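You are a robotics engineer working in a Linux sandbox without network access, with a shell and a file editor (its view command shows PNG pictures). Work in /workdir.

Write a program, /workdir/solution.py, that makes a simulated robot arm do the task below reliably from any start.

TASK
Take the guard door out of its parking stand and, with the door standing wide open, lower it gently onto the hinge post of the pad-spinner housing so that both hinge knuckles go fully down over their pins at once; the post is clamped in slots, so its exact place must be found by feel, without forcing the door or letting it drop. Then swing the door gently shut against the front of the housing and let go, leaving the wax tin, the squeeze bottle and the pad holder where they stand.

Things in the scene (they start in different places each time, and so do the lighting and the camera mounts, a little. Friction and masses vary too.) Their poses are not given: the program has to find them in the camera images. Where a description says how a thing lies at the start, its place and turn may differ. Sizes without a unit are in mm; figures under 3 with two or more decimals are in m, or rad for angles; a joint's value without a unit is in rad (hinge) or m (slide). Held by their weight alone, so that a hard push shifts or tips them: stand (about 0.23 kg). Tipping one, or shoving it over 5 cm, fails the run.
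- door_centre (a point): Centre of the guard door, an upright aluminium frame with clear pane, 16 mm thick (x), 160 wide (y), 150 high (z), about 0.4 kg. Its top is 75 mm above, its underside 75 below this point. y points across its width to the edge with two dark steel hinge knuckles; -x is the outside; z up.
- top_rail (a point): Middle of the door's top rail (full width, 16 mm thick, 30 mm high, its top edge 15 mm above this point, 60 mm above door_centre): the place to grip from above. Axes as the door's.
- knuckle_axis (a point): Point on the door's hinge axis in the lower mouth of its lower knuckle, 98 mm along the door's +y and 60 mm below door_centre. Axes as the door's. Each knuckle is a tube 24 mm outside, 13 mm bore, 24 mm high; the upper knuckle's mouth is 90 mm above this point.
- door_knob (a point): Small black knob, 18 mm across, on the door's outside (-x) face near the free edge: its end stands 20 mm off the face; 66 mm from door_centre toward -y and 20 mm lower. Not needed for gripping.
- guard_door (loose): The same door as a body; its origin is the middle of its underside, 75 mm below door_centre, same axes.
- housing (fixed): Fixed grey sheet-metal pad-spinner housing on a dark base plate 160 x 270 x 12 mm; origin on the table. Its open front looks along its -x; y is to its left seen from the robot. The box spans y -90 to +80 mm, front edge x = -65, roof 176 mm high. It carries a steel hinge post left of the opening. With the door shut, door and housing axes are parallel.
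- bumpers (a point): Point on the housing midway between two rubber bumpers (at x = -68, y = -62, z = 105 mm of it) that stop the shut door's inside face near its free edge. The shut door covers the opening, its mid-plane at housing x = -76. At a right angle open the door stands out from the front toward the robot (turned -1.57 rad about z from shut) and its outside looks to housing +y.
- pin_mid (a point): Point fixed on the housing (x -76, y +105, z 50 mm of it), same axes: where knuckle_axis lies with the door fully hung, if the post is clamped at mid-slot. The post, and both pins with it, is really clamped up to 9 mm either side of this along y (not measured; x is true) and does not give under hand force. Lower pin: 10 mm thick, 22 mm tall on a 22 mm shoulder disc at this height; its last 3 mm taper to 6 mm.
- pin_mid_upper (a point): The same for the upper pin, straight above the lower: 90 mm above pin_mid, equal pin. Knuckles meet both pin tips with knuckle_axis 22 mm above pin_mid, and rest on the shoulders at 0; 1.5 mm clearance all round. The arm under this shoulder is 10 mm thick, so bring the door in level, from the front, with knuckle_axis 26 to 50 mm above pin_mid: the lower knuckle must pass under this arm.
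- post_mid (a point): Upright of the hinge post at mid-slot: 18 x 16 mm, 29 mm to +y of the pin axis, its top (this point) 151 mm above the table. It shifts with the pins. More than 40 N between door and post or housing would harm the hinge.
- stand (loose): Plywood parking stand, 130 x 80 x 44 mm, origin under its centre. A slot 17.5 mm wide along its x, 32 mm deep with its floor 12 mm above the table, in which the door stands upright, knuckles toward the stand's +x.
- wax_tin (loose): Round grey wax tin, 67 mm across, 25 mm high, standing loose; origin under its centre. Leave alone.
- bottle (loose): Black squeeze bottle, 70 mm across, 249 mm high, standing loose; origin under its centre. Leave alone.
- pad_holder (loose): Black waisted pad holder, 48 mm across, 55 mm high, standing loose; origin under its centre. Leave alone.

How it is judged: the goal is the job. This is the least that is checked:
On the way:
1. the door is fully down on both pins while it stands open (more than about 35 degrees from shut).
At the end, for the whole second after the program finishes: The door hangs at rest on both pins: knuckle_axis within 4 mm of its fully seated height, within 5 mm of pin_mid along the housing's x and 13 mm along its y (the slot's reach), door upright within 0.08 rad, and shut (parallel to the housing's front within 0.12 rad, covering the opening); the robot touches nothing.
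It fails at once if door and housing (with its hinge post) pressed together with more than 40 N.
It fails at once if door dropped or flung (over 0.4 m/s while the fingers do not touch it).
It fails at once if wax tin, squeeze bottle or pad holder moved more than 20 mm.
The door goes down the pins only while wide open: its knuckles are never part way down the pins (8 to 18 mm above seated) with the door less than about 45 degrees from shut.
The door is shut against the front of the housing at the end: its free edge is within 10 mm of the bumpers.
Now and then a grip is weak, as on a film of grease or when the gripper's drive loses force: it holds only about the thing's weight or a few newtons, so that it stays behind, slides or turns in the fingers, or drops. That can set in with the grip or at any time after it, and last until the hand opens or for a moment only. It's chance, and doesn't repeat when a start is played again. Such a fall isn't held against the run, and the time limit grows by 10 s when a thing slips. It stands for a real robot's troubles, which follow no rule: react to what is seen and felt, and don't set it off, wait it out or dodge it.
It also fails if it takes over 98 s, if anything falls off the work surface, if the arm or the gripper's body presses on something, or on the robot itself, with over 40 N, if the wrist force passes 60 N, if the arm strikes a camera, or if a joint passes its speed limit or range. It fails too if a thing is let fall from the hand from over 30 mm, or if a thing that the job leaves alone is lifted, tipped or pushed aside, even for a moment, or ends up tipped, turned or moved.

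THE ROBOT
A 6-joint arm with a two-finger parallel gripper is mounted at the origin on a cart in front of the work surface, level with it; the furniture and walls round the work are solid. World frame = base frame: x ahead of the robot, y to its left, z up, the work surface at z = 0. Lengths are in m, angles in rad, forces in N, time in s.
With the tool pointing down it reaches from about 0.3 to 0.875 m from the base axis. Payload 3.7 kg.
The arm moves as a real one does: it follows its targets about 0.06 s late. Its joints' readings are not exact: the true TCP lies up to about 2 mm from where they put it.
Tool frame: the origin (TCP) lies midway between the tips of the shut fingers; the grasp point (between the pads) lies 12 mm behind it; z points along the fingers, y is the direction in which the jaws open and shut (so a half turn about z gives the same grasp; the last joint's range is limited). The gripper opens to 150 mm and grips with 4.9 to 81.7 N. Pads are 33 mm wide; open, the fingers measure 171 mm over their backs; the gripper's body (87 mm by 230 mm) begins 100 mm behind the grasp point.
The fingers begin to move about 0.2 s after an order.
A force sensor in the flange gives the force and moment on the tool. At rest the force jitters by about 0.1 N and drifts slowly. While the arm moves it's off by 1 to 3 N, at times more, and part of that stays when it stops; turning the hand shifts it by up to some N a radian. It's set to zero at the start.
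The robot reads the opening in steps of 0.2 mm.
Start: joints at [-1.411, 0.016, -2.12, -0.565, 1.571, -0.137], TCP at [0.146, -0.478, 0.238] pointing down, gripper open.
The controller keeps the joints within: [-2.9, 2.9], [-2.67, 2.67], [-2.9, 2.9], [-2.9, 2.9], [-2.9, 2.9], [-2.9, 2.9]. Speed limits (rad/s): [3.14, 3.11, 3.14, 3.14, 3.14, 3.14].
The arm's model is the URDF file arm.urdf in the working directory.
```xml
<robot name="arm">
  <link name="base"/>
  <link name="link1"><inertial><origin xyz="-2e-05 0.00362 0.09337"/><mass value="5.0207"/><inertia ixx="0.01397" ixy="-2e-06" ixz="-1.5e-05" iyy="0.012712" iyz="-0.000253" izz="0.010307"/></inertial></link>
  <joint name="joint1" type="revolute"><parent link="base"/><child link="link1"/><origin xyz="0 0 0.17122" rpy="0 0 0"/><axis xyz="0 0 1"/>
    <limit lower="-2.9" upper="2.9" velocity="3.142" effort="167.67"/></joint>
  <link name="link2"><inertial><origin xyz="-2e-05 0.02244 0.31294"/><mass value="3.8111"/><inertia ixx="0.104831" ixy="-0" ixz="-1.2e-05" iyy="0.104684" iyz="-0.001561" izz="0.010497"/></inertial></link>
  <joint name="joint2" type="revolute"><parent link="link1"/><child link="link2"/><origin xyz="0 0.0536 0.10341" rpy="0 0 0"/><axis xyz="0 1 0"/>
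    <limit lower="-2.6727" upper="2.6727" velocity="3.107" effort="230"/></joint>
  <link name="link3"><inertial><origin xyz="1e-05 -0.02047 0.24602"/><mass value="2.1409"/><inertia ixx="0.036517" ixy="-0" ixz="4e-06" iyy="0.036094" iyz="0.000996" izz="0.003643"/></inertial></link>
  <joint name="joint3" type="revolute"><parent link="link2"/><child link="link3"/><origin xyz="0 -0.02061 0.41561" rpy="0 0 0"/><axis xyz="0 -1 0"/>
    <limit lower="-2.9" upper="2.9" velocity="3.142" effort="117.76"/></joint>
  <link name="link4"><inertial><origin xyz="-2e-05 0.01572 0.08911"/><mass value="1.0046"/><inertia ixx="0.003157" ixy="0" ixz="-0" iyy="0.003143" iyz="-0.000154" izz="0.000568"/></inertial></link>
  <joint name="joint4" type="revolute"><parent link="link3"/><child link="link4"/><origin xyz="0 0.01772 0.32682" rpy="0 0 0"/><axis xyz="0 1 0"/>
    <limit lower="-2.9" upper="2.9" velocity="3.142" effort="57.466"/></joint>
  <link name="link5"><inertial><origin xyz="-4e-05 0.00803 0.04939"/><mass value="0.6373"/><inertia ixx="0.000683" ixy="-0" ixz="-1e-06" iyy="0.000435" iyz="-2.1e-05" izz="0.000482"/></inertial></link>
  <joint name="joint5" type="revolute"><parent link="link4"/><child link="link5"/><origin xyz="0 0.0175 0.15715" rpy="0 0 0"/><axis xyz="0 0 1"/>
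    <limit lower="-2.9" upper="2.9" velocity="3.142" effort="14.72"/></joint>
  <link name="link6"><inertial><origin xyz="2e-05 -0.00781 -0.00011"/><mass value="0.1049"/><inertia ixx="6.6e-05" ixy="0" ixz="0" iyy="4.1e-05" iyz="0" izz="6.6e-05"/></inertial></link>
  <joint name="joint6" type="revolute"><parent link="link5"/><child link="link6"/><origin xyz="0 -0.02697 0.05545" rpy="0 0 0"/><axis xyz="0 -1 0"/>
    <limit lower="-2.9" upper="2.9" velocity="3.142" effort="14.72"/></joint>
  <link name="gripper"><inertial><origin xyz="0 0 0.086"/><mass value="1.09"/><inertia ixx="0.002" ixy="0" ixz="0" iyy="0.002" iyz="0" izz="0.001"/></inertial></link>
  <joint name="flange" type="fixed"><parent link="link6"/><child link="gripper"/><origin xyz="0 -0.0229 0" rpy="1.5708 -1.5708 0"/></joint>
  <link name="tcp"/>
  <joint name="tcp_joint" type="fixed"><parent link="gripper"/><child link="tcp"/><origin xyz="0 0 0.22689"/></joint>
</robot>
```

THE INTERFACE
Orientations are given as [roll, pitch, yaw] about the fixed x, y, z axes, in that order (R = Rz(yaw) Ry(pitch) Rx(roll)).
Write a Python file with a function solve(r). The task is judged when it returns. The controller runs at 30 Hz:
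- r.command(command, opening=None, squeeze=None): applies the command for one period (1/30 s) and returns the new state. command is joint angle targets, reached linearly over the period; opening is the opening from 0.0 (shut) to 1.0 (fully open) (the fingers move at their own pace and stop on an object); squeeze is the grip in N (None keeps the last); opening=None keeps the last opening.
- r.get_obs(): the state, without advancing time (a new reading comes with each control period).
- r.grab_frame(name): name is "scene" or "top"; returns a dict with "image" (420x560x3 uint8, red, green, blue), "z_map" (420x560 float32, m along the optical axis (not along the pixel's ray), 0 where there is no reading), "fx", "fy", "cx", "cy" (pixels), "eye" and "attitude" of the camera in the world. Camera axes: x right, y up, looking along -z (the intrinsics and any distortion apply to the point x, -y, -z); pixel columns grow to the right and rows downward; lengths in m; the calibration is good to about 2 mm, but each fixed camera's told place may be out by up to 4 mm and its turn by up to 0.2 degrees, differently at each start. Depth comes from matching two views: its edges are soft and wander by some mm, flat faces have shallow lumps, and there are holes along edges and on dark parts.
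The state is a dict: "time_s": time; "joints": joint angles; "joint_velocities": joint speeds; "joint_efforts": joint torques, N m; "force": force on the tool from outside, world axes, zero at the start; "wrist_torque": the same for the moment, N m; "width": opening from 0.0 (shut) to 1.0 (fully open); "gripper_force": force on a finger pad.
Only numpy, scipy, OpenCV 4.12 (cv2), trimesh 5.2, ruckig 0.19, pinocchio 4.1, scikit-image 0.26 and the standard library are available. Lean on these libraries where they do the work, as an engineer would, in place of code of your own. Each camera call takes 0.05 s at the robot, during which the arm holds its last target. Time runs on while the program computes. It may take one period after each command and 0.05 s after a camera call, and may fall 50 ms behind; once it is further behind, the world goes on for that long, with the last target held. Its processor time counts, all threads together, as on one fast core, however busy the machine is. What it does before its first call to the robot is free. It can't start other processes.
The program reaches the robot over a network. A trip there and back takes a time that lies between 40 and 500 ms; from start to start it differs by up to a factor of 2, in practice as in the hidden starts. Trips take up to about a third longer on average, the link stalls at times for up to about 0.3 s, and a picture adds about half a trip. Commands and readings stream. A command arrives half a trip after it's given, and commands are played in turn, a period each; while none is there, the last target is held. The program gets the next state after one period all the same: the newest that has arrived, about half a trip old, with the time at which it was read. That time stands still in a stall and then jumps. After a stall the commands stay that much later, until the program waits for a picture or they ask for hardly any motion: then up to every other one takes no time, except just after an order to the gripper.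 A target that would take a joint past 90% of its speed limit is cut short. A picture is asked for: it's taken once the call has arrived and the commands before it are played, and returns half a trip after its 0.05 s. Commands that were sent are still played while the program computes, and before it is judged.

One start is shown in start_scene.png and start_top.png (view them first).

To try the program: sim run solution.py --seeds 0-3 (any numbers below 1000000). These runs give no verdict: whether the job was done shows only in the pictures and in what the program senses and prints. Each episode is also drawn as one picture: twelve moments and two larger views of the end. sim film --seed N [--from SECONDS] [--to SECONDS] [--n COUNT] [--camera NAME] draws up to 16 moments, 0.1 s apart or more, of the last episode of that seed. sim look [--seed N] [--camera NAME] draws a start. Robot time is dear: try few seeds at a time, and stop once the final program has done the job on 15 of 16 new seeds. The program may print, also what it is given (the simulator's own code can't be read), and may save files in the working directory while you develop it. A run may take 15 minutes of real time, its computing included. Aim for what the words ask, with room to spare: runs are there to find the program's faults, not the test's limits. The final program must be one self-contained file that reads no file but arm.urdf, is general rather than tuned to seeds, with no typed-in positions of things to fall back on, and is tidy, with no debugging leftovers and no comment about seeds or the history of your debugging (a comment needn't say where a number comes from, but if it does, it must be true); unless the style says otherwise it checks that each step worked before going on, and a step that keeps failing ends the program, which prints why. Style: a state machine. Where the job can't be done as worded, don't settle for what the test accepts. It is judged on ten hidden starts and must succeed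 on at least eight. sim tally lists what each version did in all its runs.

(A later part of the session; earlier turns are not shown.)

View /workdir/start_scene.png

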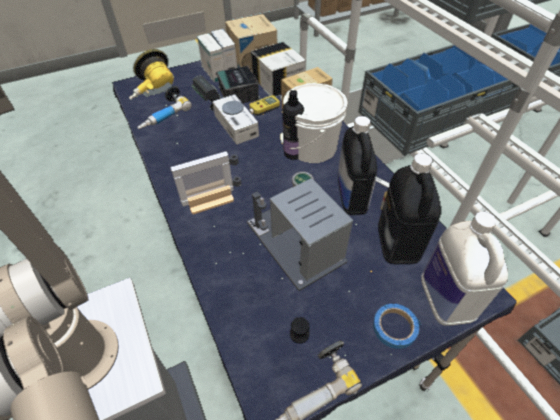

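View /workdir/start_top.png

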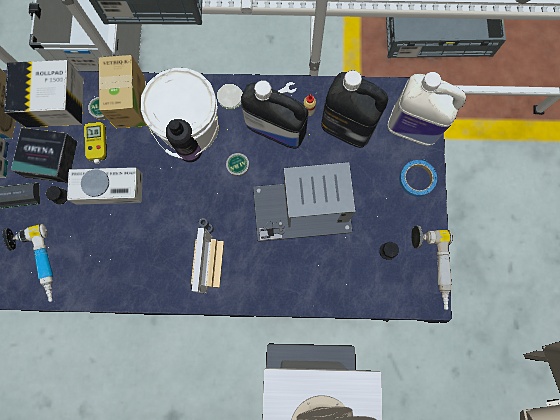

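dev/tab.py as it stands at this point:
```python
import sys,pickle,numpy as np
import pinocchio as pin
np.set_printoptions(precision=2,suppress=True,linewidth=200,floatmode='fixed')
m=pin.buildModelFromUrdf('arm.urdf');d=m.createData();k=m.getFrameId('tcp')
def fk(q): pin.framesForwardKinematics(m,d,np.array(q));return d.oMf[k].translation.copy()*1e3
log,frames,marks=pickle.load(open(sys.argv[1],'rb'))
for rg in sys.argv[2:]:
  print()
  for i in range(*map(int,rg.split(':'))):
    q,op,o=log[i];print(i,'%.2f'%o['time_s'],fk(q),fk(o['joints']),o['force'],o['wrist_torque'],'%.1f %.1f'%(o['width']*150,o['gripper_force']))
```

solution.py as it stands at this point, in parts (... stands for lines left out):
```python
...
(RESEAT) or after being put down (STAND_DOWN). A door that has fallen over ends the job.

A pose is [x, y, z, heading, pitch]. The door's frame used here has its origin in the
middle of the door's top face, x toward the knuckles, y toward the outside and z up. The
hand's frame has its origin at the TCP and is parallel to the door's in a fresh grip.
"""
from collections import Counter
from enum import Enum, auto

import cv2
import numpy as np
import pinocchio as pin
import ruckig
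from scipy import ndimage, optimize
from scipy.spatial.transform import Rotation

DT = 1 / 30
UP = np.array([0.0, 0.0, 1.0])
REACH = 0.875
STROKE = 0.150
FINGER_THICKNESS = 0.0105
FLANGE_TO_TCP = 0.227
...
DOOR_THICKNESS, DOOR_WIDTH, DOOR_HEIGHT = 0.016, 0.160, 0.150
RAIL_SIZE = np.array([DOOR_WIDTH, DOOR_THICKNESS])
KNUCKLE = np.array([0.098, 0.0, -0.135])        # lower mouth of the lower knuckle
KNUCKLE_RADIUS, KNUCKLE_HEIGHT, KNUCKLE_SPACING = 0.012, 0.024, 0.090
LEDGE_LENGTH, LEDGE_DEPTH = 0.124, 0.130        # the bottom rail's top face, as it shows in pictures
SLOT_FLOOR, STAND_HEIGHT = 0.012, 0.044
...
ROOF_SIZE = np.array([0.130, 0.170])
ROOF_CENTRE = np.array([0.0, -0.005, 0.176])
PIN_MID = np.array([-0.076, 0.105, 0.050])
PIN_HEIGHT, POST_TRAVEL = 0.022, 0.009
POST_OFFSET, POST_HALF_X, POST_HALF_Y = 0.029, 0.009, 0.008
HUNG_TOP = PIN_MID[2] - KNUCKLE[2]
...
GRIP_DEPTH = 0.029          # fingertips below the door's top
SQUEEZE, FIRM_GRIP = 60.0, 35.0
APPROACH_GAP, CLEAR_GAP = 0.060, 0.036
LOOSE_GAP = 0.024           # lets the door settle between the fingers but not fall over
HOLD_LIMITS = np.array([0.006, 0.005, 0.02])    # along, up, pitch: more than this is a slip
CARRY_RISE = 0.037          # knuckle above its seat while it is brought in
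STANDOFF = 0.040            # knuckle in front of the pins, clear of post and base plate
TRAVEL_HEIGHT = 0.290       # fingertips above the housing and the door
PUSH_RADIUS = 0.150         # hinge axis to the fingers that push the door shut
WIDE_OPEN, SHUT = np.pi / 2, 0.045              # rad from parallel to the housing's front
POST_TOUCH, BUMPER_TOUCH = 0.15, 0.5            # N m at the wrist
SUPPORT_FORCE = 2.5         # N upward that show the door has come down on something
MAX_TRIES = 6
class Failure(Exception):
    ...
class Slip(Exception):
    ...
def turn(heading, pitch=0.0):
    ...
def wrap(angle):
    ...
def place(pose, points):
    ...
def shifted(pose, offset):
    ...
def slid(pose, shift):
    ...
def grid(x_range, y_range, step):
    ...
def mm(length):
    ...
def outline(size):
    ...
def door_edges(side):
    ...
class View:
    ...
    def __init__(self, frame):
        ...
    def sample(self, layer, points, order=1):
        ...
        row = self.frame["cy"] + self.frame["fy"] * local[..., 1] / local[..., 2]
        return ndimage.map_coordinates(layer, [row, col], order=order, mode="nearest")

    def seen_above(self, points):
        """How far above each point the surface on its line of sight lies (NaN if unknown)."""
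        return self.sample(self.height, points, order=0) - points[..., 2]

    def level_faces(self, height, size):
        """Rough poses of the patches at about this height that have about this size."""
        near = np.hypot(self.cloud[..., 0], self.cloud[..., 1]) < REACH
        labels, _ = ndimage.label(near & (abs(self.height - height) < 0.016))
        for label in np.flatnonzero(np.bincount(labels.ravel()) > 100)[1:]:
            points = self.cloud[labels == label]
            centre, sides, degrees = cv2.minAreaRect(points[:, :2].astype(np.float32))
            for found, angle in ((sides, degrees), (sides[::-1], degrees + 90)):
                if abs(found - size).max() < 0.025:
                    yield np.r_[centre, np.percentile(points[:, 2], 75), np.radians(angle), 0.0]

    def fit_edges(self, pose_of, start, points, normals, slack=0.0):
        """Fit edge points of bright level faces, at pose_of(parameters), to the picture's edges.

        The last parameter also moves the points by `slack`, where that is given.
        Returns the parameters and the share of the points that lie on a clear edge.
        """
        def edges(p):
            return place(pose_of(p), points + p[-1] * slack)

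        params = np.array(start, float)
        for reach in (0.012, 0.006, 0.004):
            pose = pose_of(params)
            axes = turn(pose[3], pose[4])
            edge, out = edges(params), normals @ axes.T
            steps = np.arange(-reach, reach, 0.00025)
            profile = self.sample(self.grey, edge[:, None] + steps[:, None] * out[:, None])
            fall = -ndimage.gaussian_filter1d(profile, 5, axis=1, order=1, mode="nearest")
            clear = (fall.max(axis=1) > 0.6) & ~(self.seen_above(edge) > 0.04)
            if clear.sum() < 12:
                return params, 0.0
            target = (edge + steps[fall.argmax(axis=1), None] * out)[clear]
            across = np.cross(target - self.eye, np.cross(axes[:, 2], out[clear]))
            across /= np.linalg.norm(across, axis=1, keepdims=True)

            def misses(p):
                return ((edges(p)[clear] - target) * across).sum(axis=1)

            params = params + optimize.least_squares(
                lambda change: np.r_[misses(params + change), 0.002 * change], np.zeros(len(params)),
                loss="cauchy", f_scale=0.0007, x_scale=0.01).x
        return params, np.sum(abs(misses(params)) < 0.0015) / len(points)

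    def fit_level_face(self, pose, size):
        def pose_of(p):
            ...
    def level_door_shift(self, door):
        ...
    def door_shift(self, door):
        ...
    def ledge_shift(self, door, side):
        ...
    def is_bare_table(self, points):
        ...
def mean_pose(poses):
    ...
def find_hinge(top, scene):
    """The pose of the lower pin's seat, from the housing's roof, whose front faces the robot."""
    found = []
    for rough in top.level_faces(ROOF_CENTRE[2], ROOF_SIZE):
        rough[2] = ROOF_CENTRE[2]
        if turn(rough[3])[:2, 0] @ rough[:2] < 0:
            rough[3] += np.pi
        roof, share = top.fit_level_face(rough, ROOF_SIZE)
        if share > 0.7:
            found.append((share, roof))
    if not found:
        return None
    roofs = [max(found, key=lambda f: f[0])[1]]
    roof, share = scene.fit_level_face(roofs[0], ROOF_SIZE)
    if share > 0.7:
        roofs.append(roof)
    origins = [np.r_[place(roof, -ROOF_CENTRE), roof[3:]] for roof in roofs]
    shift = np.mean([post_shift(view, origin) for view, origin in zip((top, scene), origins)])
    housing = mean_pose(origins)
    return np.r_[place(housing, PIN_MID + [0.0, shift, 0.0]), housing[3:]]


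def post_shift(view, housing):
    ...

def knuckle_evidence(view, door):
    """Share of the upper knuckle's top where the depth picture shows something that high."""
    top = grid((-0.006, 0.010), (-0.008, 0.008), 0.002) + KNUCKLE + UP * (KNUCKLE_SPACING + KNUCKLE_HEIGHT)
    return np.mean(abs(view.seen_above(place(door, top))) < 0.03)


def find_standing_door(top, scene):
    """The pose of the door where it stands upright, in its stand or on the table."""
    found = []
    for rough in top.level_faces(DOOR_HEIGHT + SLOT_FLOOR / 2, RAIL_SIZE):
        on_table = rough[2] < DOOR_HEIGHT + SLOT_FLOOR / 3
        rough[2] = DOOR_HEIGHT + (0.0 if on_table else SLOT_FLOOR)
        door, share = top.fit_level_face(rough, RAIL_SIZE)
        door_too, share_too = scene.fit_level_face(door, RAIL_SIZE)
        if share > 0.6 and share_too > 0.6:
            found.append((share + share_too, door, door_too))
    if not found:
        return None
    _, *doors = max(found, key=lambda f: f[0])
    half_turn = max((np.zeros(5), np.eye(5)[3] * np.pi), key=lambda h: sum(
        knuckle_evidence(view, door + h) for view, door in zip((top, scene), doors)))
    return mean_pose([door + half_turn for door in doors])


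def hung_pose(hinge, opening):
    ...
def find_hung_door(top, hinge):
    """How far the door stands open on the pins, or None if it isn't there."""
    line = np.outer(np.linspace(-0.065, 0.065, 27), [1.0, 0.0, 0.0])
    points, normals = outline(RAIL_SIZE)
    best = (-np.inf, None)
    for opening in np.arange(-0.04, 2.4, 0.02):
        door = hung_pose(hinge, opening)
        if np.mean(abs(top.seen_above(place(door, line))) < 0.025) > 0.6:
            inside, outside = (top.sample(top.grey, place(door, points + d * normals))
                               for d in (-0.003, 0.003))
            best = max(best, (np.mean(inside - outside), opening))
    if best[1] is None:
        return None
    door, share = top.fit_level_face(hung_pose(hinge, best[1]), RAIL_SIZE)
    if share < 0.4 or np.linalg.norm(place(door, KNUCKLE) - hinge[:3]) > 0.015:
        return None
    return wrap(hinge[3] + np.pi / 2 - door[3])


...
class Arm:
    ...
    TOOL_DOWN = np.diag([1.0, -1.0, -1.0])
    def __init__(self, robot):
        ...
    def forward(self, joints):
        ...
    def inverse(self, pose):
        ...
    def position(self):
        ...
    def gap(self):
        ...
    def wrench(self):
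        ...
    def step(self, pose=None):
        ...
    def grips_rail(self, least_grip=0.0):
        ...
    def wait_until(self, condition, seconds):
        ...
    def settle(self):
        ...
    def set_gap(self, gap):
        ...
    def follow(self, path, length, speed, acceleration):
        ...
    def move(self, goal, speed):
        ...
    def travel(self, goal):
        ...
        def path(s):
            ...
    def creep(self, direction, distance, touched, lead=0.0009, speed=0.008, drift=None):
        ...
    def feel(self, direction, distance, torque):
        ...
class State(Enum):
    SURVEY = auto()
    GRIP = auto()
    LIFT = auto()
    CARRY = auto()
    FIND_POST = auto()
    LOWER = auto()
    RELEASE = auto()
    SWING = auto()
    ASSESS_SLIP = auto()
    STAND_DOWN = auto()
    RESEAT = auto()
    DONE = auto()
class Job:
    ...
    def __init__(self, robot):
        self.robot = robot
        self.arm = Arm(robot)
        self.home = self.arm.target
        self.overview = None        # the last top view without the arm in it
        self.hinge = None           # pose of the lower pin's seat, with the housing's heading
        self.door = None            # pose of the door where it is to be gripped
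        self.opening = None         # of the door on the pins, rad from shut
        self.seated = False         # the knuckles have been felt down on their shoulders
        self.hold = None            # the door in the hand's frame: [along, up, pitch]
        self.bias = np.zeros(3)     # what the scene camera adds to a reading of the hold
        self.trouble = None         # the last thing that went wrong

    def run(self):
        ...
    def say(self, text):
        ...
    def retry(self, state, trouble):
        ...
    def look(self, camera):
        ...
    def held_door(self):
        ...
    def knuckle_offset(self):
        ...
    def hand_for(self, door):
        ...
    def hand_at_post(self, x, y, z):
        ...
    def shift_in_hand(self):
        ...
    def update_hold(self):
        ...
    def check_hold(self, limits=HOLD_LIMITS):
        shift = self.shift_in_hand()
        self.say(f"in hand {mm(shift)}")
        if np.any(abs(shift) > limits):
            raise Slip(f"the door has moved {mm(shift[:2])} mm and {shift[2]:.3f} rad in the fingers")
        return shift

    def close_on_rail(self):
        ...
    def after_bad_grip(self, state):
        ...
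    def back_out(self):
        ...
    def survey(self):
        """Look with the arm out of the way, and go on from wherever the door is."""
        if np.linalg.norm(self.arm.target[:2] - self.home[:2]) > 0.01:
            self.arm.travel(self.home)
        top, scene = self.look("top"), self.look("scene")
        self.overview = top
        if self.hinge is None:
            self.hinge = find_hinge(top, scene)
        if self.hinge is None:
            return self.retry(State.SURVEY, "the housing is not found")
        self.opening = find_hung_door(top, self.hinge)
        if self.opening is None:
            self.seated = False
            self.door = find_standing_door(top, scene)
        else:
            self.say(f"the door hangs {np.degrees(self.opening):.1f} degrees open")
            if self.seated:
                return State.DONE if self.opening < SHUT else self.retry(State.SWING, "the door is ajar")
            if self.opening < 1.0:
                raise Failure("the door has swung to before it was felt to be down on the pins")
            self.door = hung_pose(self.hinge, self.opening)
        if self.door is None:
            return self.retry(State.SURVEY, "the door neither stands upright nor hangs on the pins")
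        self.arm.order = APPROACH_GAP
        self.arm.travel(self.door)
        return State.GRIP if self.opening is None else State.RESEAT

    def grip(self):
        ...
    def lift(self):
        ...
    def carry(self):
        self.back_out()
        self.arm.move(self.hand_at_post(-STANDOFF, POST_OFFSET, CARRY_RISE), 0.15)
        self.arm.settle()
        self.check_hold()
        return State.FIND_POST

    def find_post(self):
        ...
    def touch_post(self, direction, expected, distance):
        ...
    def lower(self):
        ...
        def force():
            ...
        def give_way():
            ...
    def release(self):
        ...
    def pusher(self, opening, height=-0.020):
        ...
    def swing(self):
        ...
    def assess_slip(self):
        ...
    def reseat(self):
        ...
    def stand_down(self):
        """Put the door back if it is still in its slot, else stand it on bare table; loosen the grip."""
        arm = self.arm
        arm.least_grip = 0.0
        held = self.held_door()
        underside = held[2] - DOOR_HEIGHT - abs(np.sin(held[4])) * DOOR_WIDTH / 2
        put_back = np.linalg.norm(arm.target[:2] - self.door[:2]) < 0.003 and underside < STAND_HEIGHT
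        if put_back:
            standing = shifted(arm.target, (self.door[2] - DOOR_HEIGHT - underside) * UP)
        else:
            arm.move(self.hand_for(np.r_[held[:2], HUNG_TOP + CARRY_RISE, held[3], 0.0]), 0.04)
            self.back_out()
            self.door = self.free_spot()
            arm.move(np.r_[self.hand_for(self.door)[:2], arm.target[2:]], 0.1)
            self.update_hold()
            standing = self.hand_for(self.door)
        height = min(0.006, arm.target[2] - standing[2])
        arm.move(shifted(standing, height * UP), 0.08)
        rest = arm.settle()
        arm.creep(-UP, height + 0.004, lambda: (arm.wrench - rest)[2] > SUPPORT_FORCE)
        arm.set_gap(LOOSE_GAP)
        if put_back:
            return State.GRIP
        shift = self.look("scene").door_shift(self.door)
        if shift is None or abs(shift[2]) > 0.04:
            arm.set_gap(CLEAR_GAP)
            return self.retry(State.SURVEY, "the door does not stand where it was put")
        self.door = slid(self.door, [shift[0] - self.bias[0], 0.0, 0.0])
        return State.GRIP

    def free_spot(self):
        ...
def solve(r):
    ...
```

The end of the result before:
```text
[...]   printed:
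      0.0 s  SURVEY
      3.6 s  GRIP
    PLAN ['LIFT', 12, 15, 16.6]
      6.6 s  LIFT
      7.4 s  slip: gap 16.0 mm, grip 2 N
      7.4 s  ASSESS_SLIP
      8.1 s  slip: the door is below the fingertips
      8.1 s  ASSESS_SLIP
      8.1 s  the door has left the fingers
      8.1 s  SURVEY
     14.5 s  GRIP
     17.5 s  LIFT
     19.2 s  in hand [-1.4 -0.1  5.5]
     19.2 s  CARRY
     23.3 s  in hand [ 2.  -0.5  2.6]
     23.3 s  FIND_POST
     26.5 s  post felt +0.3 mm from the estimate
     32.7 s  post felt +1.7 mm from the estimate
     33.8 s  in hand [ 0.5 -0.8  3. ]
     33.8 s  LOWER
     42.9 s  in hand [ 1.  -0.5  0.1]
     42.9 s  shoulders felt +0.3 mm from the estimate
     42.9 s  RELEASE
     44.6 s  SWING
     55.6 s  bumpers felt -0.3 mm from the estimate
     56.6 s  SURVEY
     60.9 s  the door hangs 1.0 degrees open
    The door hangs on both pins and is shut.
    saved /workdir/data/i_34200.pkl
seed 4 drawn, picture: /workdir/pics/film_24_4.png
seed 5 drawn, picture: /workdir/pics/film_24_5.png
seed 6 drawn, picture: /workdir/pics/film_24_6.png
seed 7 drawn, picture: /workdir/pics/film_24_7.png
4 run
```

```bash
cd /workdir; python - <<'E'
import sys;sys.path[:0]=['/workdir']
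from solution import *
import pickle,glob
np.set_printoptions(precision=4,suppress=True)
l,fr,m=pickle.load(open('data/i_31501.pkl','rb'));ims=[]
for i,f in enumerate(fr):
    if f['name']=='top':
        a,b=View(f),View(fr[i+1]);print(i,find_standing_door(a,b))
        for r in a.level_faces(.156,RAIL_SIZE):
            print('   rough',r);r[2]=.15;d,s=a.fit_level_face(r,RAIL_SIZE);print('     ',d,s,b.fit_level_face(d,RAIL_SIZE))
T=[i for i,f in enumerate(fr) if f['name']=='top']
def pic(f):
    h=cv2.applyColorMap(np.nan_to_num(np.clip((View(f).height+.02)/.22*255,0,255)).astype(np.uint8),cv2.COLORMAP_TURBO)
    return np.hstack([cv2.resize(x[150:310,170:350],None,fx=3,fy=3,interpolation=cv2.INTER_NEAREST) for x in(f['image'][...,::-1],h)])
ims=[np.hstack([pic(fr[T[1]]),pic(fr[T[1]+1])])]
l,fr,m=pickle.load(open('data/i_34225.pkl','rb'));ims.append(np.hstack([pic(fr[-2]),pic(fr[-1])]))
cv2.imwrite('pics/z1.png',np.vstack(ims));print(m)
E
python dev/tab.py data/i_34225.pkl 212:232
```

View /workdir/pics/z1.png

```text
0 [ 0.5176  0.1857  0.162  -0.4961  0.    ]
   rough [ 0.8152 -0.2525  0.1649  1.1869  0.    ]
      [ 0.8141 -0.2452  0.15    1.2277  0.    ] 0.4189189189189189 (array([ 0.8316, -0.2362,  0.15  ,  1.2339,  0.    ]), np.float64(0.3918918918918919))
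   rough [ 0.809  -0.0522  0.1645  1.1701  0.    ]
      [ 0.8077 -0.0517  0.15    1.1176  0.    ] 0.4189189189189189 (array([ 0.8145, -0.036 ,  0.15  ,  1.1259,  0.    ]), np.float64(0.40540540540540543))
   rough [0.5212 0.1854 0.1575 2.6249 0.    ]
      [0.5204 0.1871 0.15   2.643  0.    ] 1.0 (array([0.5218, 0.195 , 0.15  , 2.6459, 0.    ]), np.float64(0.9324324324324325))
6 None
   rough [ 0.8144 -0.2526  0.1639  1.1995  0.    ]
      [ 0.814  -0.2451  0.15    1.228   0.    ] 0.43243243243243246 (array([ 0.8315, -0.2364,  0.15  ,  1.236 ,  0.    ]), np.float64(0.40540540540540543))
   rough [ 0.8084 -0.0519  0.1643  1.2447  0.    ]
      [ 0.8122 -0.0543  0.15    1.3053  0.    ] 0.25675675675675674 (array([ 0.8115, -0.067 ,  0.15  ,  1.2835,  0.    ]), np.float64(0.20270270270270271))
   rough [0.7462 0.3436 0.1652 2.4579 0.    ]
      [0.7463 0.3499 0.15   2.3442 0.    ] 0.28378378378378377 (array([0.7562, 0.3572, 0.15  , 2.2928, 0.    ]), np.float64(0.40540540540540543))
8 None
   rough [ 0.6097 -0.0722  0.1693  1.5002  0.    ]
      [ 0.6135 -0.0678  0.15    1.4819  0.    ] 0.5 (array([ 0.6165, -0.0655,  0.15  ,  1.4872,  0.    ]), np.float64(0.5))
10 None
   rough [ 0.814  -0.2451  0.1645  1.1146  0.    ]
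      [ 0.8141 -0.2451  0.15    1.2279  0.    ] 0.4189189189189189 (array([ 0.8316, -0.2363,  0.15  ,  1.2285,  0.    ]), np.float64(0.3783783783783784))
12 [ 0.4626  0.0722  0.15   -0.0941  0.    ]
   rough [ 0.8144 -0.2523  0.1644  1.2119  0.    ]
      [ 0.8141 -0.2452  0.15    1.2275  0.    ] 0.4189189189189189 (array([ 0.8314, -0.2366,  0.15  ,  1.2274,  0.    ]), np.float64(0.40540540540540543))
   rough [ 0.8104 -0.0514  0.1653  1.1564  0.    ]
      [ 0.8067 -0.0538  0.15    1.1276  0.    ] 0.3783783783783784 (array([ 0.8013, -0.0642,  0.15  ,  1.1342,  0.    ]), np.float64(0.28378378378378377))
   rough [0.752  0.3428 0.1656 2.3891 0.    ]
      [0.7462 0.35   0.15   2.3503 0.    ] 0.2972972972972973 (array([0.7555, 0.3565, 0.15  , 2.3169, 0.    ]), np.float64(0.3918918918918919))
   rough [0.4632 0.074  0.1457 3.0624 0.    ]
      [0.4633 0.0729 0.15   3.0445 0.    ] 1.0 (array([0.4618, 0.0714, 0.15  , 3.0506, 0.    ]), np.float64(0.9864864864864865))
19 None
   rough [ 0.814  -0.248   0.1647  1.1582  0.    ]
      [ 0.8141 -0.2452  0.15    1.2267  0.    ] 0.4189189189189189 (array([ 0.8315, -0.2365,  0.15  ,  1.2341,  0.    ]), np.float64(0.40540540540540543))
   rough [ 0.8096 -0.0511  0.1642  1.1521  0.    ]
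      [ 0.8063 -0.0546  0.15    1.123   0.    ] 0.43243243243243246 (array([ 0.8024, -0.063 ,  0.15  ,  1.1426,  0.    ]), np.float64(0.3108108108108108))
   rough [0.7512 0.3416 0.1651 2.4664 0.    ]
      [0.7463 0.3501 0.15   2.3497 0.    ] 0.2702702702702703 (array([0.7555, 0.3565, 0.15  , 2.3052, 0.    ]), np.float64(0.3783783783783784))
[(0, 'SURVEY'), (96, 'GRIP'), (180, 'LIFT'), (219, 'CARRY'), (230, 'ASSESS_SLIP'), (233, 'SURVEY'), (333, 'SURVEY'), (333, 'SURVEY'), (333, 'SURVEY'), (333, 'SURVEY')]

212 8.06 [393.98 331.26 191.08] [394.09 331.32 179.73] [ 8.86 -0.92 -4.89] [-0.03 -0.21  0.09] 15.8 60.0
213 8.09 [393.98 331.26 191.85] [393.91 331.21 181.71] [ 8.08 -1.26 -5.23] [-0.04 -0.18  0.09] 15.8 60.0
214 8.11 [393.98 331.26 192.40] [393.89 331.20 182.75] [ 7.93 -1.11 -4.73] [-0.04 -0.18  0.09] 15.8 60.0
215 8.14 [393.98 331.26 192.75] [393.95 331.24 184.83] [ 8.65 -1.25 -4.07] [-0.02 -0.21  0.09] 15.8 60.0
216 8.18 [393.98 331.26 192.93] [394.08 331.31 186.78] [ 8.16 -1.21 -4.22] [-0.02 -0.23  0.09] 15.8 60.0
217 8.19 [393.98 331.26 192.99] [394.14 331.36 187.68] [ 8.61 -0.98 -4.11] [-0.01 -0.24  0.09] 15.8 60.0
218 8.22 [393.98 331.26 193.00] [394.21 331.43 189.26] [ 8.85 -0.28 -3.89] [ 0.01 -0.23  0.09] 15.8 60.0
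219 8.60 [393.99 331.24 193.00] [393.92 331.25 193.01] [ 8.52 -0.91 -4.63] [-0.01 -0.23  0.09] 15.8 60.0
220 8.62 [394.05 331.13 193.00] [393.92 331.25 193.01] [ 8.67 -0.49 -4.52] [-0.02 -0.22  0.09] 15.8 60.0
221 8.66 [394.22 330.83 193.00] [393.92 331.25 193.01] [ 8.50 -0.71 -4.31] [-0.01 -0.22  0.09] 15.8 60.0
222 8.69 [394.53 330.23 193.00] [393.92 331.25 193.01] [ 8.80 -0.58 -4.49] [-0.02 -0.21  0.08] 15.8 60.0
223 8.72 [395.04 329.28 193.00] [393.92 331.25 193.01] [ 8.46 -0.67 -4.38] [-0.02 -0.21  0.10] 15.8 60.0
224 8.76 [395.74 327.96 193.00] [393.92 331.25 193.01] [ 8.43 -0.80 -4.46] [-0.02 -0.22  0.09] 15.8 60.0
225 8.79 [396.63 326.28 193.00] [393.92 331.25 193.01] [ 8.45 -0.90 -4.56] [-0.01 -0.22  0.08] 15.8 60.0
226 8.83 [397.72 324.24 193.00] [393.93 331.25 193.01] [ 8.18 -0.36 -4.37] [ 0.01 -0.19  0.10] 15.8 60.0
227 8.87 [399.00 321.83 193.00] [394.04 331.12 193.01] [ 8.19 -0.08 -4.55] [ 0.05 -0.16  0.10] 15.8 60.0
228 8.90 [400.47 319.06 193.00] [394.39 330.69 193.03] [ 8.40  0.29 -4.13] [ 0.08 -0.17  0.10] 15.8 60.0
229 8.93 [402.13 315.92 193.00] [394.85 330.10 193.10] [ 7.96 -0.52 -0.60] [ 0.01 -0.22  0.08] 16.2 0.0
230 8.96 [402.13 315.92 193.00] [395.55 329.24 193.32] [ 8.93 -1.20 -0.43] [-0.05 -0.26  0.09] 16.3 0.0
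231 8.99 [402.13 315.92 193.00] [396.11 328.61 193.56] [ 7.07  1.52 -0.60] [ 0.27 -0.08  0.08] 15.7 0.1
```

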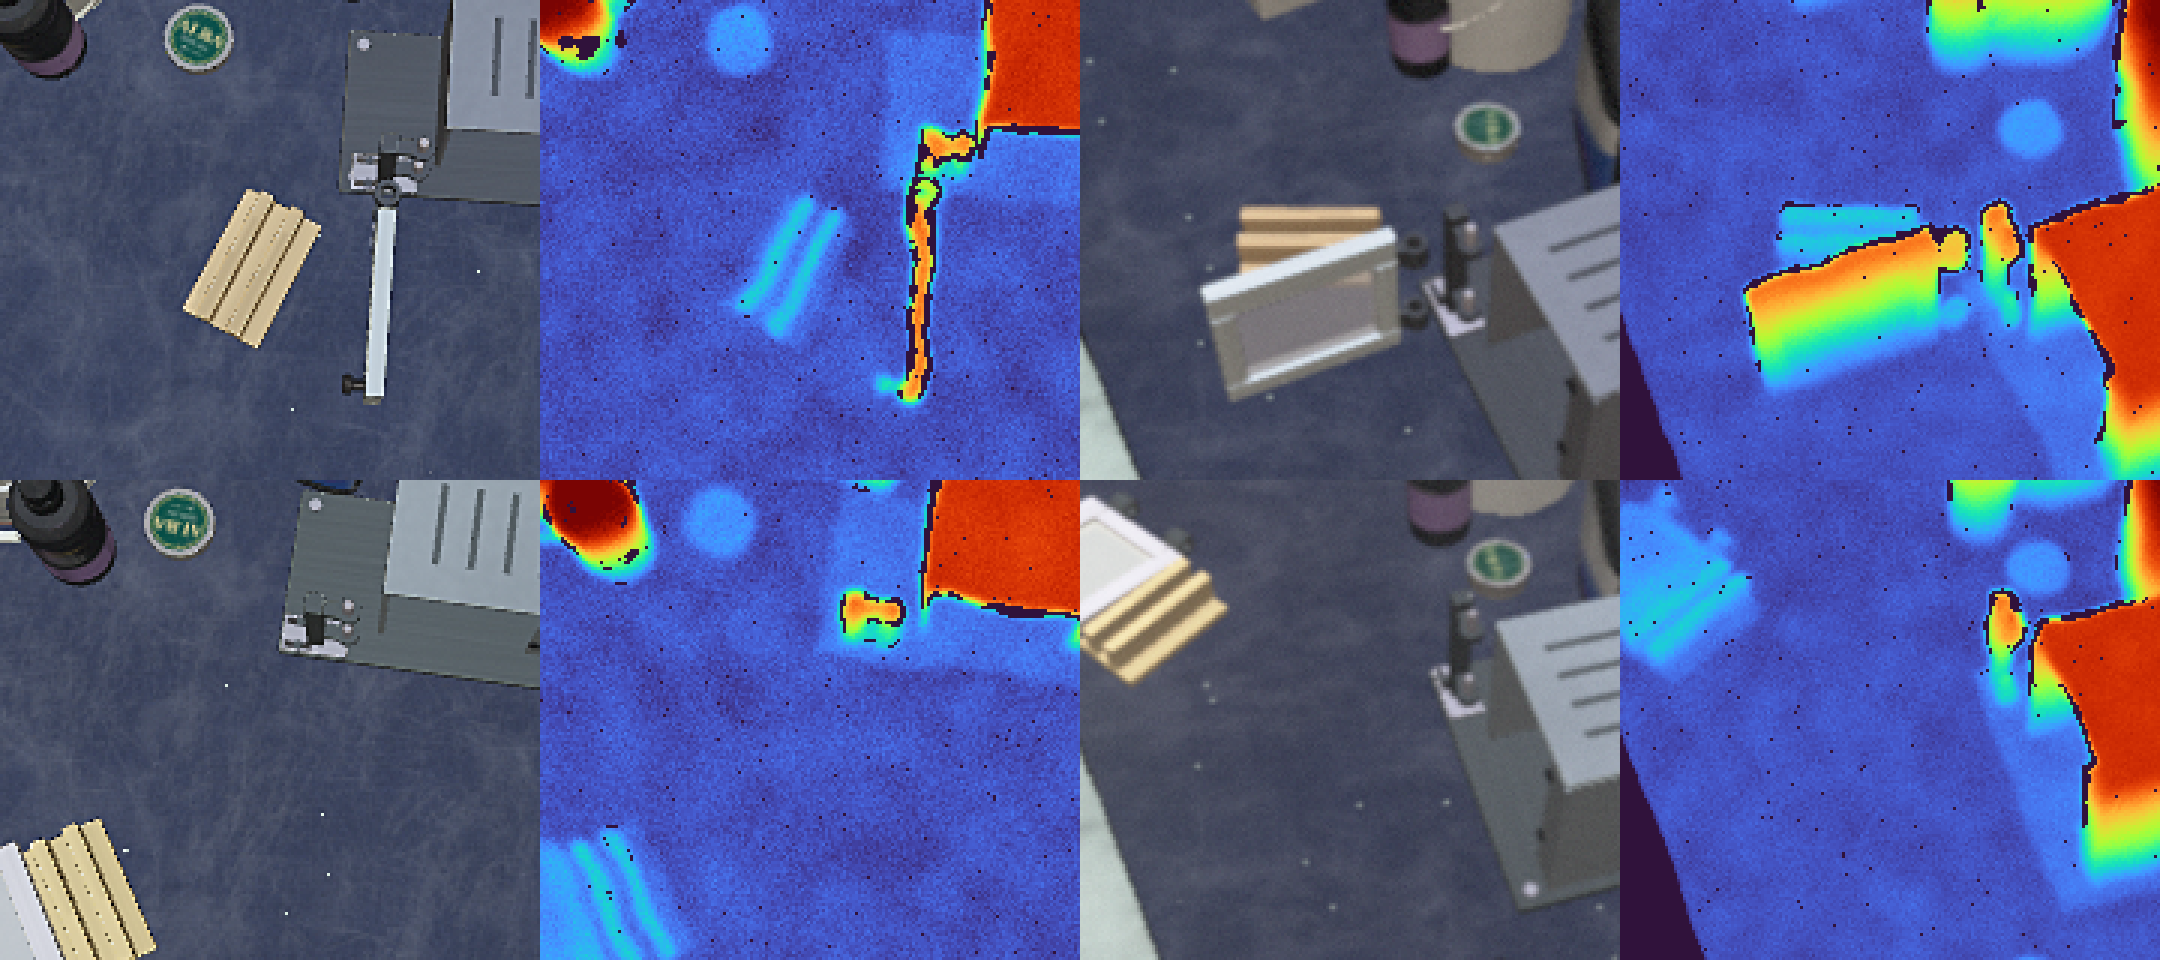

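```bash
cd /workdir; python - <<'E'
exec(open('dev/ed.py').read())
between('    def level_faces','    def fit_edges','''    def level_faces(self, height, size):
        """Rough poses of the patches at about this height that have about this size."""
        near = np.hypot(self.cloud[..., 0], self.cloud[..., 1]) < REACH
        level = near & (abs(self.height - height) < 0.016)
        labels, _ = ndimage.label(ndimage.binary_closing(level), np.ones((3, 3)))
        for label in np.flatnonzero(np.bincount(labels.ravel()) > 80)[1:]:
            points = self.cloud[(labels == label) & level, :2].astype(np.float32)
            centre, sides, degrees = cv2.minAreaRect(points)
            for found, angle in ((sides, degrees), (sides[::-1], degrees + 90)):
                if abs(found - size).max() < 0.025:
                    yield np.r_[centre, height, np.radians(angle), 0.0]

''')
rep('        rough[2] = ROOF_CENTRE[2]\n','')
between('def find_standing_door','    if not found:\n        return None\n    _, *doors','''def find_standing_door(top, scene, parked):
    """The pose of the upright door: in its stand at first or where it was `parked`, else on the table."""
    found = []
    for view, in_stand in product((top, scene), (True, False)):
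        for rough in view.level_faces(DOOR_HEIGHT + SLOT_FLOOR * in_stand, RAIL_SIZE):
            if in_stand != (parked is None or np.linalg.norm(rough[:2] - parked[:2]) < 0.030):
                continue
            door, share = top.fit_level_face(rough, RAIL_SIZE)
            door_too, share_too = scene.fit_level_face(door, RAIL_SIZE)
            if share > 0.65 and share_too > 0.6:
                found.append((share + share_too, door, door_too))
''')
rep('from enum import Enum, auto\n','from enum import Enum, auto\nfrom itertools import product\n')
rep('''        if np.mean(abs(top.seen_above(place(door, line))) < 0.025) > 0.6:''','''        off = abs(top.seen_above(place(door, line)))
        if np.sum(off < 0.025) > max(8, 1.5 * np.sum(off >= 0.025)):''')
rep('''            self.door = find_standing_door(top, scene)
''','''            self.door = find_standing_door(top, scene, self.parked)
''')
rep('''        self.arm.order = APPROACH_GAP
''','''        if self.parked is None:
            self.parked = self.door
        self.arm.order = APPROACH_GAP
''')
rep('''        self.door = None            # pose of the door where it is to be gripped
''','''        self.parked = None          # pose of the door in its stand
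        self.door = None            # pose of the door where it is to be gripped
''')
rep('''            self.back_out()
            self.door = self.free_spot()''','''            if abs(self.knuckle_offset()[1]) < 2 * STANDOFF:
                self.back_out()
            self.door = self.free_spot()''')
rep('''        self.say(f"in hand {mm(shift)}")\n''','')
save()
E
OMP_NUM_THREADS=1 python - <<'E'
import sys;sys.path[:0]=['/workdir']
from solution import *
import pickle,glob,time
np.set_printoptions(precision=4,suppress=True,linewidth=200)
for p in sorted(glob.glob('/workdir/data/[ri]_*.pkl')):
    l,fr,m=pickle.load(open(p,'rb'));parked=None;h=None
    for i,f in enumerate(fr):
      if f['name']=='top':
        t=time.time();a,b=View(f),View(fr[i+1])
        if h is None:h=find_hinge(a,b)
        o=find_hung_door(a,h);d=find_standing_door(a,b,parked)
        if parked is None: parked=d
        print(p[-11:],i,h,o,d,round(time.time()-t,2))
E
cat solution.py | sed -n 1,330p
```

```text
i_31501.pkl 0 [ 0.5964  0.0324  0.05   -0.0862  0.    ] None [ 0.5176  0.1857  0.162  -0.4964  0.    ] 0.19
i_31501.pkl 6 [ 0.5964  0.0324  0.05   -0.0862  0.    ] None [ 0.4626  0.0725  0.15   -0.0936  0.    ] 0.26
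i_31501.pkl 8 [ 0.5964  0.0324  0.05   -0.0862  0.    ] None [ 0.4626  0.0721  0.15   -0.0933  0.    ] 0.18
i_31501.pkl 10 [ 0.5964  0.0324  0.05   -0.0862  0.    ] None [ 0.4625  0.0722  0.15   -0.0935  0.    ] 0.17
i_31501.pkl 12 [ 0.5964  0.0324  0.05   -0.0862  0.    ] None [ 0.4626  0.0722  0.15   -0.0937  0.    ] 0.2
i_31501.pkl 19 [ 0.5964  0.0324  0.05   -0.0862  0.    ] 0.025395301954758143 None 0.17
i_32379.pkl 0 [ 0.5869  0.0835  0.05   -0.0489  0.    ] None [0.4308 0.298  0.162  0.4359 0.    ] 0.23
i_32379.pkl 14 [ 0.5869  0.0835  0.05   -0.0489  0.    ] 0.019325397069995365 [ 0.5937  0.0497  0.15   -1.6371  0.    ] 0.17
i_34200.pkl 0 [ 0.4886  0.044   0.05   -0.1098  0.    ] None [ 0.4948  0.2817  0.162  -0.0301  0.    ] 0.17
i_34200.pkl 4 [ 0.4886  0.044   0.05   -0.1098  0.    ] None [ 0.4837  0.2817  0.162  -0.0306  0.    ] 0.14
i_34200.pkl 11 [ 0.4886  0.044   0.05   -0.1098  0.    ] 0.01807694702073892 None 0.11
i_34225.pkl 0 [ 0.6259  0.0899  0.05   -0.1687  0.    ] None [0.394  0.3313 0.162  0.4135 0.    ] 0.2
i_34225.pkl 4 [ 0.6259  0.0899  0.05   -0.1687  0.    ] None None 0.14
i_34225.pkl 6 [ 0.6259  0.0899  0.05   -0.1687  0.    ] None None 0.13
i_34225.pkl 8 [ 0.6259  0.0899  0.05   -0.1687  0.    ] None None 0.11
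i_34225.pkl 10 [ 0.6259  0.0899  0.05   -0.1687  0.    ] None None 0.16
i_34225.pkl 12 [ 0.6259  0.0899  0.05   -0.1687  0.    ] None None 0.13
r_31057.pkl 0 [0.5915 0.1206 0.05   0.1107 0.    ] None [ 0.3969  0.301   0.162  -0.144   0.    ] 0.19
r_31501.pkl 0 [ 0.5964  0.0324  0.05   -0.0862  0.    ] None [ 0.5176  0.1857  0.162  -0.4964  0.    ] 0.18
r_31501.pkl 7 [ 0.5964  0.0324  0.05   -0.0862  0.    ] 0.025470185464361528 None 0.13
r_31530.pkl 0 [0.5842 0.1666 0.05   0.1161 0.    ] None [ 0.3979  0.2185  0.162  -0.4569  0.    ] 0.21
r_31530.pkl 7 [0.5842 0.1666 0.05   0.1161 0.    ] 0.02544459441201319 None 0.14
r_32379.pkl 0 [ 0.5869  0.0835  0.05   -0.0489  0.    ] None [0.4308 0.298  0.162  0.4359 0.    ] 0.22
r_32379.pkl 7 [ 0.5869  0.0835  0.05   -0.0489  0.    ] 0.019313111951547057 None 0.14
r_32530.pkl 0 [ 0.6003  0.0919  0.05   -0.1654  0.    ] None [0.4157 0.381  0.162  0.2112 0.    ] 0.15
r_32530.pkl 7 [ 0.6003  0.0919  0.05   -0.1654  0.    ] 0.02474956074669432 None 0.09
r_33853.pkl 0 [ 0.581   0.0448  0.05   -0.1982  0.    ] None [0.4747 0.2302 0.162  0.087  0.    ] 0.21
r_33853.pkl 8 [ 0.581   0.0448  0.05   -0.1982  0.    ] 0.023144700699631038 [ 0.5709 -0.0355  0.15   -1.7915  0.    ] 0.15
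r_34078.pkl 0 [0.6028 0.08   0.05   0.0347 0.    ] None [ 0.5119  0.2807  0.162  -0.2729  0.    ] 0.2
r_34078.pkl 10 [0.6028 0.08   0.05   0.0347 0.    ] 0.022251654362269946 None 0.16
r_34200.pkl 0 [ 0.4886  0.044   0.05   -0.1098  0.    ] None [ 0.4948  0.2817  0.162  -0.0301  0.    ] 0.17
r_34200.pkl 7 [ 0.4886  0.044   0.05   -0.1098  0.    ] 0.01735749643850104 None 0.09
r_34225.pkl 0 [ 0.6259  0.0899  0.05   -0.1687  0.    ] None [0.394  0.3313 0.162  0.4135 0.    ] 0.2
r_34225.pkl 7 [ 0.6259  0.0899  0.05   -0.1687  0.    ] 0.026716163058068787 None 0.16
"""Hang the guard door on the housing's hinge pins and swing it shut.

A state machine (class Job):

  SURVEY > GRIP > LIFT > CARRY > FIND_POST > LOWER > RELEASE > SWING > SURVEY > DONE

The cameras give the housing and the door to a few mm. The post is then found by
touching two of its faces with the lower knuckle. Pictures between the steps tell whether
the door has slipped in the fingers (ASSESS_SLIP); if so it is gripped afresh, on the pins
(RESEAT) or after being put down (STAND_DOWN). A door that has fallen over ends the job.

A pose is [x, y, z, heading, pitch]. The door's frame used here has its origin in the
middle of the door's top face, x toward the knuckles, y toward the outside and z up. The
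hand's frame has its origin at the TCP and is parallel to the door's in a fresh grip.
"""
from collections import Counter
from enum import Enum, auto
from itertools import product

import cv2
import numpy as np
import pinocchio as pin
import ruckig
from scipy import ndimage, optimize
from scipy.spatial.transform import Rotation

DT = 1 / 30
UP = np.array([0.0, 0.0, 1.0])
REACH = 0.875
STROKE = 0.150
FINGER_THICKNESS = 0.0105
FLANGE_TO_TCP = 0.227

# The door, in its frame.
DOOR_THICKNESS, DOOR_WIDTH, DOOR_HEIGHT = 0.016, 0.160, 0.150
RAIL_SIZE = np.array([DOOR_WIDTH, DOOR_THICKNESS])
KNUCKLE = np.array([0.098, 0.0, -0.135])        # lower mouth of the lower knuckle
KNUCKLE_RADIUS, KNUCKLE_HEIGHT, KNUCKLE_SPACING = 0.012, 0.024, 0.090
LEDGE_LENGTH, LEDGE_DEPTH = 0.124, 0.130        # the bottom rail's top face, as it shows in pictures
SLOT_FLOOR, STAND_HEIGHT = 0.012, 0.044

# The housing, in its frame.
ROOF_SIZE = np.array([0.130, 0.170])
ROOF_CENTRE = np.array([0.0, -0.005, 0.176])
PIN_MID = np.array([-0.076, 0.105, 0.050])
PIN_HEIGHT, POST_TRAVEL = 0.022, 0.009
POST_OFFSET, POST_HALF_X, POST_HALF_Y = 0.029, 0.009, 0.008
HUNG_TOP = PIN_MID[2] - KNUCKLE[2]

# How the job is done.
GRIP_DEPTH = 0.029          # fingertips below the door's top
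SQUEEZE, FIRM_GRIP = 60.0, 35.0
APPROACH_GAP, CLEAR_GAP = 0.060, 0.036
LOOSE_GAP = 0.024           # lets the door settle between the fingers but not fall over
HOLD_LIMITS = np.array([0.006, 0.005, 0.02])    # along, up, pitch: more than this is a slip
CARRY_RISE = 0.037          # knuckle above its seat while it is brought in
STANDOFF = 0.040            # knuckle in front of the pins, clear of post and base plate
TRAVEL_HEIGHT = 0.290       # fingertips above the housing and the door
PUSH_RADIUS = 0.150         # hinge axis to the fingers that push the door shut
WIDE_OPEN, SHUT = np.pi / 2, 0.045              # rad from parallel to the housing's front
POST_TOUCH, BUMPER_TOUCH = 0.15, 0.5            # N m at the wrist
SUPPORT_FORCE = 2.5         # N upward that show the door has come down on something
MAX_TRIES = 6


class Failure(Exception):
    """The job cannot go on."""


class Slip(Exception):
    """The door has moved in the fingers, or the grip has gone weak."""


def turn(heading, pitch=0.0):
    return pin.rpy.rpyToMatrix(0.0, float(pitch), float(heading))


def wrap(angle):
    return (angle + np.pi) % (2 * np.pi) - np.pi


def place(pose, points):
    """Points of the frame at `pose`, in the frame that the pose is given in."""
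    return np.asarray(points) @ turn(pose[3], pose[4]).T + pose[:3]


def shifted(pose, offset):
    return np.r_[pose[:3] + offset, pose[3:]]


def slid(pose, shift):
    """The pose moved in its own upright plane by [along, up, pitch]."""
    return np.r_[place(pose, [shift[0], 0.0, shift[1]]), pose[3], pose[4] + shift[2]]


def grid(x_range, y_range, step):
    """Points covering a level rectangle."""
    x, y = np.meshgrid(*(np.arange(low, high + step / 2, step) for low, high in (x_range, y_range)))
    return np.c_[x.ravel(), y.ravel(), np.zeros(x.size)]


def mm(length):
    return np.round(np.asarray(length) * 1000, 1)


# ------------------------------------------------------------------------------ seeing

def outline(size):
    """Points round a level rectangle, and their outward normals."""
    points, normals = [], []
    for axis in (0, 1):
        count = max(5, round(size[1 - axis] / 0.005))
        for side in (-1.0, 1.0):
            normal = side * np.eye(3)[axis]
            spread = np.linspace(-1, 1, count) * (size[1 - axis] / 2 - 0.004)
            points.append(normal * size[axis] / 2 + np.outer(spread, np.eye(3)[1 - axis]))
            normals.append(np.tile(normal, (count, 1)))
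    return np.vstack(points), np.vstack(normals)


def door_edges(side):
    """The long edges of the door's top and of the ledge on one side (+1 or -1), with their normals."""
    points, normals = outline(RAIL_SIZE)
    long = normals[:, 1] != 0
    ledge = np.outer(np.linspace(-0.45, 0.45, 30), [LEDGE_LENGTH, 0.0, 0.0])
    ledge += [0.0, side * DOOR_THICKNESS / 2, -LEDGE_DEPTH]
    return np.vstack([points[long], ledge]), np.vstack([normals[long], np.tile([0.0, side, 0.0], (30, 1))])


class View:
    """One camera picture, with its depth as a point cloud levelled on the table."""

    def __init__(self, frame):
        self.frame = frame
        self.eye = np.asarray(frame["eye"])
        self.axes = Rotation.from_euler("xyz", frame["attitude"]).as_matrix()
        self.grey = frame["image"].mean(axis=2, dtype=np.float32)
        depth = np.where(frame["z_map"] > 0, frame["z_map"], np.nan)
        row, col = np.indices(depth.shape)
        rays = np.stack([(col - frame["cx"]) / frame["fx"], (frame["cy"] - row) / frame["fy"],
                         -np.ones(depth.shape)], axis=-1)
        self.cloud = (rays * depth[..., None]) @ self.axes.T + self.eye
        self.height = self.cloud[..., 2]
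        self.height -= np.median(self.height[abs(self.height) < 0.015])

    def sample(self, layer, points, order=1):
        local = (points - self.eye) @ self.axes
        col = self.frame["cx"] - self.frame["fx"] * local[..., 0] / local[..., 2]
        row = self.frame["cy"] + self.frame["fy"] * local[..., 1] / local[..., 2]
        return ndimage.map_coordinates(layer, [row, col], order=order, mode="nearest")

    def seen_above(self, points):
        """How far above each point the surface on its line of sight lies (NaN if unknown)."""
        return self.sample(self.height, points, order=0) - points[..., 2]

    def level_faces(self, height, size):
        """Rough poses of the patches at about this height that have about this size."""
        near = np.hypot(self.cloud[..., 0], self.cloud[..., 1]) < REACH
        level = near & (abs(self.height - height) < 0.016)
        labels, _ = ndimage.label(ndimage.binary_closing(level), np.ones((3, 3)))
        for label in np.flatnonzero(np.bincount(labels.ravel()) > 80)[1:]:
            points = self.cloud[(labels == label) & level, :2].astype(np.float32)
            centre, sides, degrees = cv2.minAreaRect(points)
            for found, angle in ((sides, degrees), (sides[::-1], degrees + 90)):
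                if abs(found - size).max() < 0.025:
                    yield np.r_[centre, height, np.radians(angle), 0.0]

    def fit_edges(self, pose_of, start, points, normals, slack=0.0):
        """Fit edge points of bright level faces, at pose_of(parameters), to the picture's edges.

        The last parameter also moves the points by `slack`, where that is given.
        Returns the parameters and the share of the points that lie on a clear edge.
        """
        def edges(p):
            return place(pose_of(p), points + p[-1] * slack)

        params = np.array(start, float)
        for reach in (0.012, 0.006, 0.004):
            pose = pose_of(params)
            axes = turn(pose[3], pose[4])
            edge, out = edges(params), normals @ axes.T
            steps = np.arange(-reach, reach, 0.00025)
            profile = self.sample(self.grey, edge[:, None] + steps[:, None] * out[:, None])
            fall = -ndimage.gaussian_filter1d(profile, 5, axis=1, order=1, mode="nearest")
            clear = (fall.max(axis=1) > 0.6) & ~(self.seen_above(edge) > 0.04)
            if clear.sum() < 12:
                return params, 0.0
            target = (edge + steps[fall.argmax(axis=1), None] * out)[clear]
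            across = np.cross(target - self.eye, np.cross(axes[:, 2], out[clear]))
            across /= np.linalg.norm(across, axis=1, keepdims=True)

            def misses(p):
                return ((edges(p)[clear] - target) * across).sum(axis=1)

            params = params + optimize.least_squares(
                lambda change: np.r_[misses(params + change), 0.002 * change], np.zeros(len(params)),
                loss="cauchy", f_scale=0.0007, x_scale=0.01).x
        return params, np.sum(abs(misses(params)) < 0.0015) / len(points)

    def fit_level_face(self, pose, size):
        def pose_of(p):
            return pose + [p[0], p[1], 0.0, p[2], 0.0]
        params, share = self.fit_edges(pose_of, np.zeros(3), *outline(size))
        return pose_of(params), share

    def level_door_shift(self, door):
        """How far an upright door lies from this pose, as [along, up, 0]; None if not seen."""
        shift, share = self.fit_edges(lambda p: slid(door, [*p, 0.0]), np.zeros(2), *outline(RAIL_SIZE))
        return np.r_[shift, 0.0] if share > 0.25 else None

    def door_shift(self, door):
        """How the door has moved in its own plane, as [along, up, pitch]; None if not seen."""
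        axes = turn(door[3], door[4])
        side = np.sign((self.eye - door[:3]) @ axes[:, 1])
        points, normals = door_edges(side)
        rim = np.stack([points - 0.003 * normals, points + 0.003 * normals])
        rises = np.arange(-0.040, 0.009, 0.002)
        candidates = []
        for pitch in np.arange(-0.36, 0.37, 0.02):
            probes = place(slid(door, [0.0, 0.0, pitch]), rim)[:, None] + np.outer(rises, axes[:, 2])[:, None]
            inside, outside = self.sample(self.grey, probes)
            contrast = np.clip(inside - outside, -60, 60).mean(axis=1)
            candidates.append((contrast.max(), rises[contrast.argmax()], pitch, 0.0))
        on_ledge = np.outer(points[:, 2] < 0, UP)       # blur makes the ledge's height unsure
        (up, pitch, ledge_rise), share = self.fit_edges(
            lambda p: slid(door, [0.0, p[0], p[1]]), np.array(max(candidates)[1:]), points, normals, on_ledge)
        if share < 0.3:
            return None
        along = self.ledge_shift(shifted(slid(door, [0.0, up, pitch]), ledge_rise * UP), side)
        return np.array([along * np.cos(pitch), up - along * np.sin(pitch), pitch])

    def ledge_shift(self, door, side):
        """How far along the door is, by the free end of its ledge, which has the frame behind it."""
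        xs = np.arange(-0.005, -0.110, -0.0005)
        ledge, face = (self.sample(self.grey, place(door, np.outer(xs, [1.0, 0.0, 0.0]) + [0.0, side * y, z]))
                       for y, z in ((0.005, -LEDGE_DEPTH), (DOOR_THICKNESS / 2, -LEDGE_DEPTH - 0.010)))
        bright, dull = np.median(ledge[:30]), np.median(face[:30])
        beyond = np.flatnonzero(ledge < (bright + dull) / 2)
        return xs[beyond[0]] + LEDGE_LENGTH / 2 if bright > 1.15 * dull and len(beyond) else 0.0

    def is_bare_table(self, points):
        rise = self.seen_above(points)
        return np.mean(abs(rise) < 0.010) > 0.9 and np.sum(abs(rise) > 0.016) <= 1


def mean_pose(poses):
    pose = np.mean(poses, axis=0)
    pose[3] = wrap(pose[3])
    return pose


def find_hinge(top, scene):
    """The pose of the lower pin's seat, from the housing's roof, whose front faces the robot."""
    found = []
    for rough in top.level_faces(ROOF_CENTRE[2], ROOF_SIZE):
        if turn(rough[3])[:2, 0] @ rough[:2] < 0:
            rough[3] += np.pi
        roof, share = top.fit_level_face(rough, ROOF_SIZE)
        if share > 0.7:
            found.append((share, roof))
    if not found:
        return None
    roofs = [max(found, key=lambda f: f[0])[1]]
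    roof, share = scene.fit_level_face(roofs[0], ROOF_SIZE)
    if share > 0.7:
        roofs.append(roof)
    origins = [np.r_[place(roof, -ROOF_CENTRE), roof[3:]] for roof in roofs]
    shift = np.mean([post_shift(view, origin) for view, origin in zip((top, scene), origins)])
    housing = mean_pose(origins)
    return np.r_[place(housing, PIN_MID + [0.0, shift, 0.0]), housing[3:]]


def post_shift(view, housing):
    """A first guess at the post's place in its slots, from the upper pin's bright tip."""
    places = grid((-0.005, 0.005), (-POST_TRAVEL, POST_TRAVEL), 0.0005)
    tips = place(housing, places + PIN_MID + UP * (KNUCKLE_SPACING + PIN_HEIGHT))
    tip_face = grid((-0.002, 0.002), (-0.002, 0.002), 0.001)
    return places[view.sample(view.grey, tips[:, None] + tip_face).mean(axis=1).argmax(), 1]


def knuckle_evidence(view, door):
    """Share of the upper knuckle's top where the depth picture shows something that high."""
    top = grid((-0.006, 0.010), (-0.008, 0.008), 0.002) + KNUCKLE + UP * (KNUCKLE_SPACING + KNUCKLE_HEIGHT)
    return np.mean(abs(view.seen_above(place(door, top))) < 0.03)


def find_standing_door(top, scene, parked):
    """The pose of the upright door: in its stand at first or where it was `parked`, else on the table."""
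    found = []
    for view, in_stand in product((top, scene), (True, False)):
        for rough in view.level_faces(DOOR_HEIGHT + SLOT_FLOOR * in_stand, RAIL_SIZE):
            if in_stand != (parked is None or np.linalg.norm(rough[:2] - parked[:2]) < 0.030):
                continue
            door, share = top.fit_level_face(rough, RAIL_SIZE)
            door_too, share_too = scene.fit_level_face(door, RAIL_SIZE)
            if share > 0.65 and share_too > 0.6:
                found.append((share + share_too, door, door_too))
    if not found:
        return None
    _, *doors = max(found, key=lambda f: f[0])
    half_turn = max((np.zeros(5), np.eye(5)[3] * np.pi), key=lambda h: sum(
        knuckle_evidence(view, door + h) for view, door in zip((top, scene), doors)))
    return mean_pose([door + half_turn for door in doors])


def hung_pose(hinge, opening):
    """The door's pose on the pins, `opening` rad from shut."""
    heading = hinge[3] + np.pi / 2 - opening
    return np.r_[hinge[:3] - turn(heading) @ KNUCKLE, heading, 0.0]


def find_hung_door(top, hinge):
    """How far the door stands open on the pins, or None if it isn't there."""
    line = np.outer(np.linspace(-0.065, 0.065, 27), [1.0, 0.0, 0.0])
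    points, normals = outline(RAIL_SIZE)
    best = (-np.inf, None)
    for opening in np.arange(-0.04, 2.4, 0.02):
        door = hung_pose(hinge, opening)
        off = abs(top.seen_above(place(door, line)))
        if np.sum(off < 0.025) > max(8, 1.5 * np.sum(off >= 0.025)):
            inside, outside = (top.sample(top.grey, place(door, points + d * normals))
                               for d in (-0.003, 0.003))
            best = max(best, (np.mean(inside - outside), opening))
    if best[1] is None:
        return None
    door, share = top.fit_level_face(hung_pose(hinge, best[1]), RAIL_SIZE)
    if share < 0.4 or np.linalg.norm(place(door, KNUCKLE) - hinge[:3]) > 0.015:
        return None
    return wrap(hinge[3] + np.pi / 2 - door[3])
```

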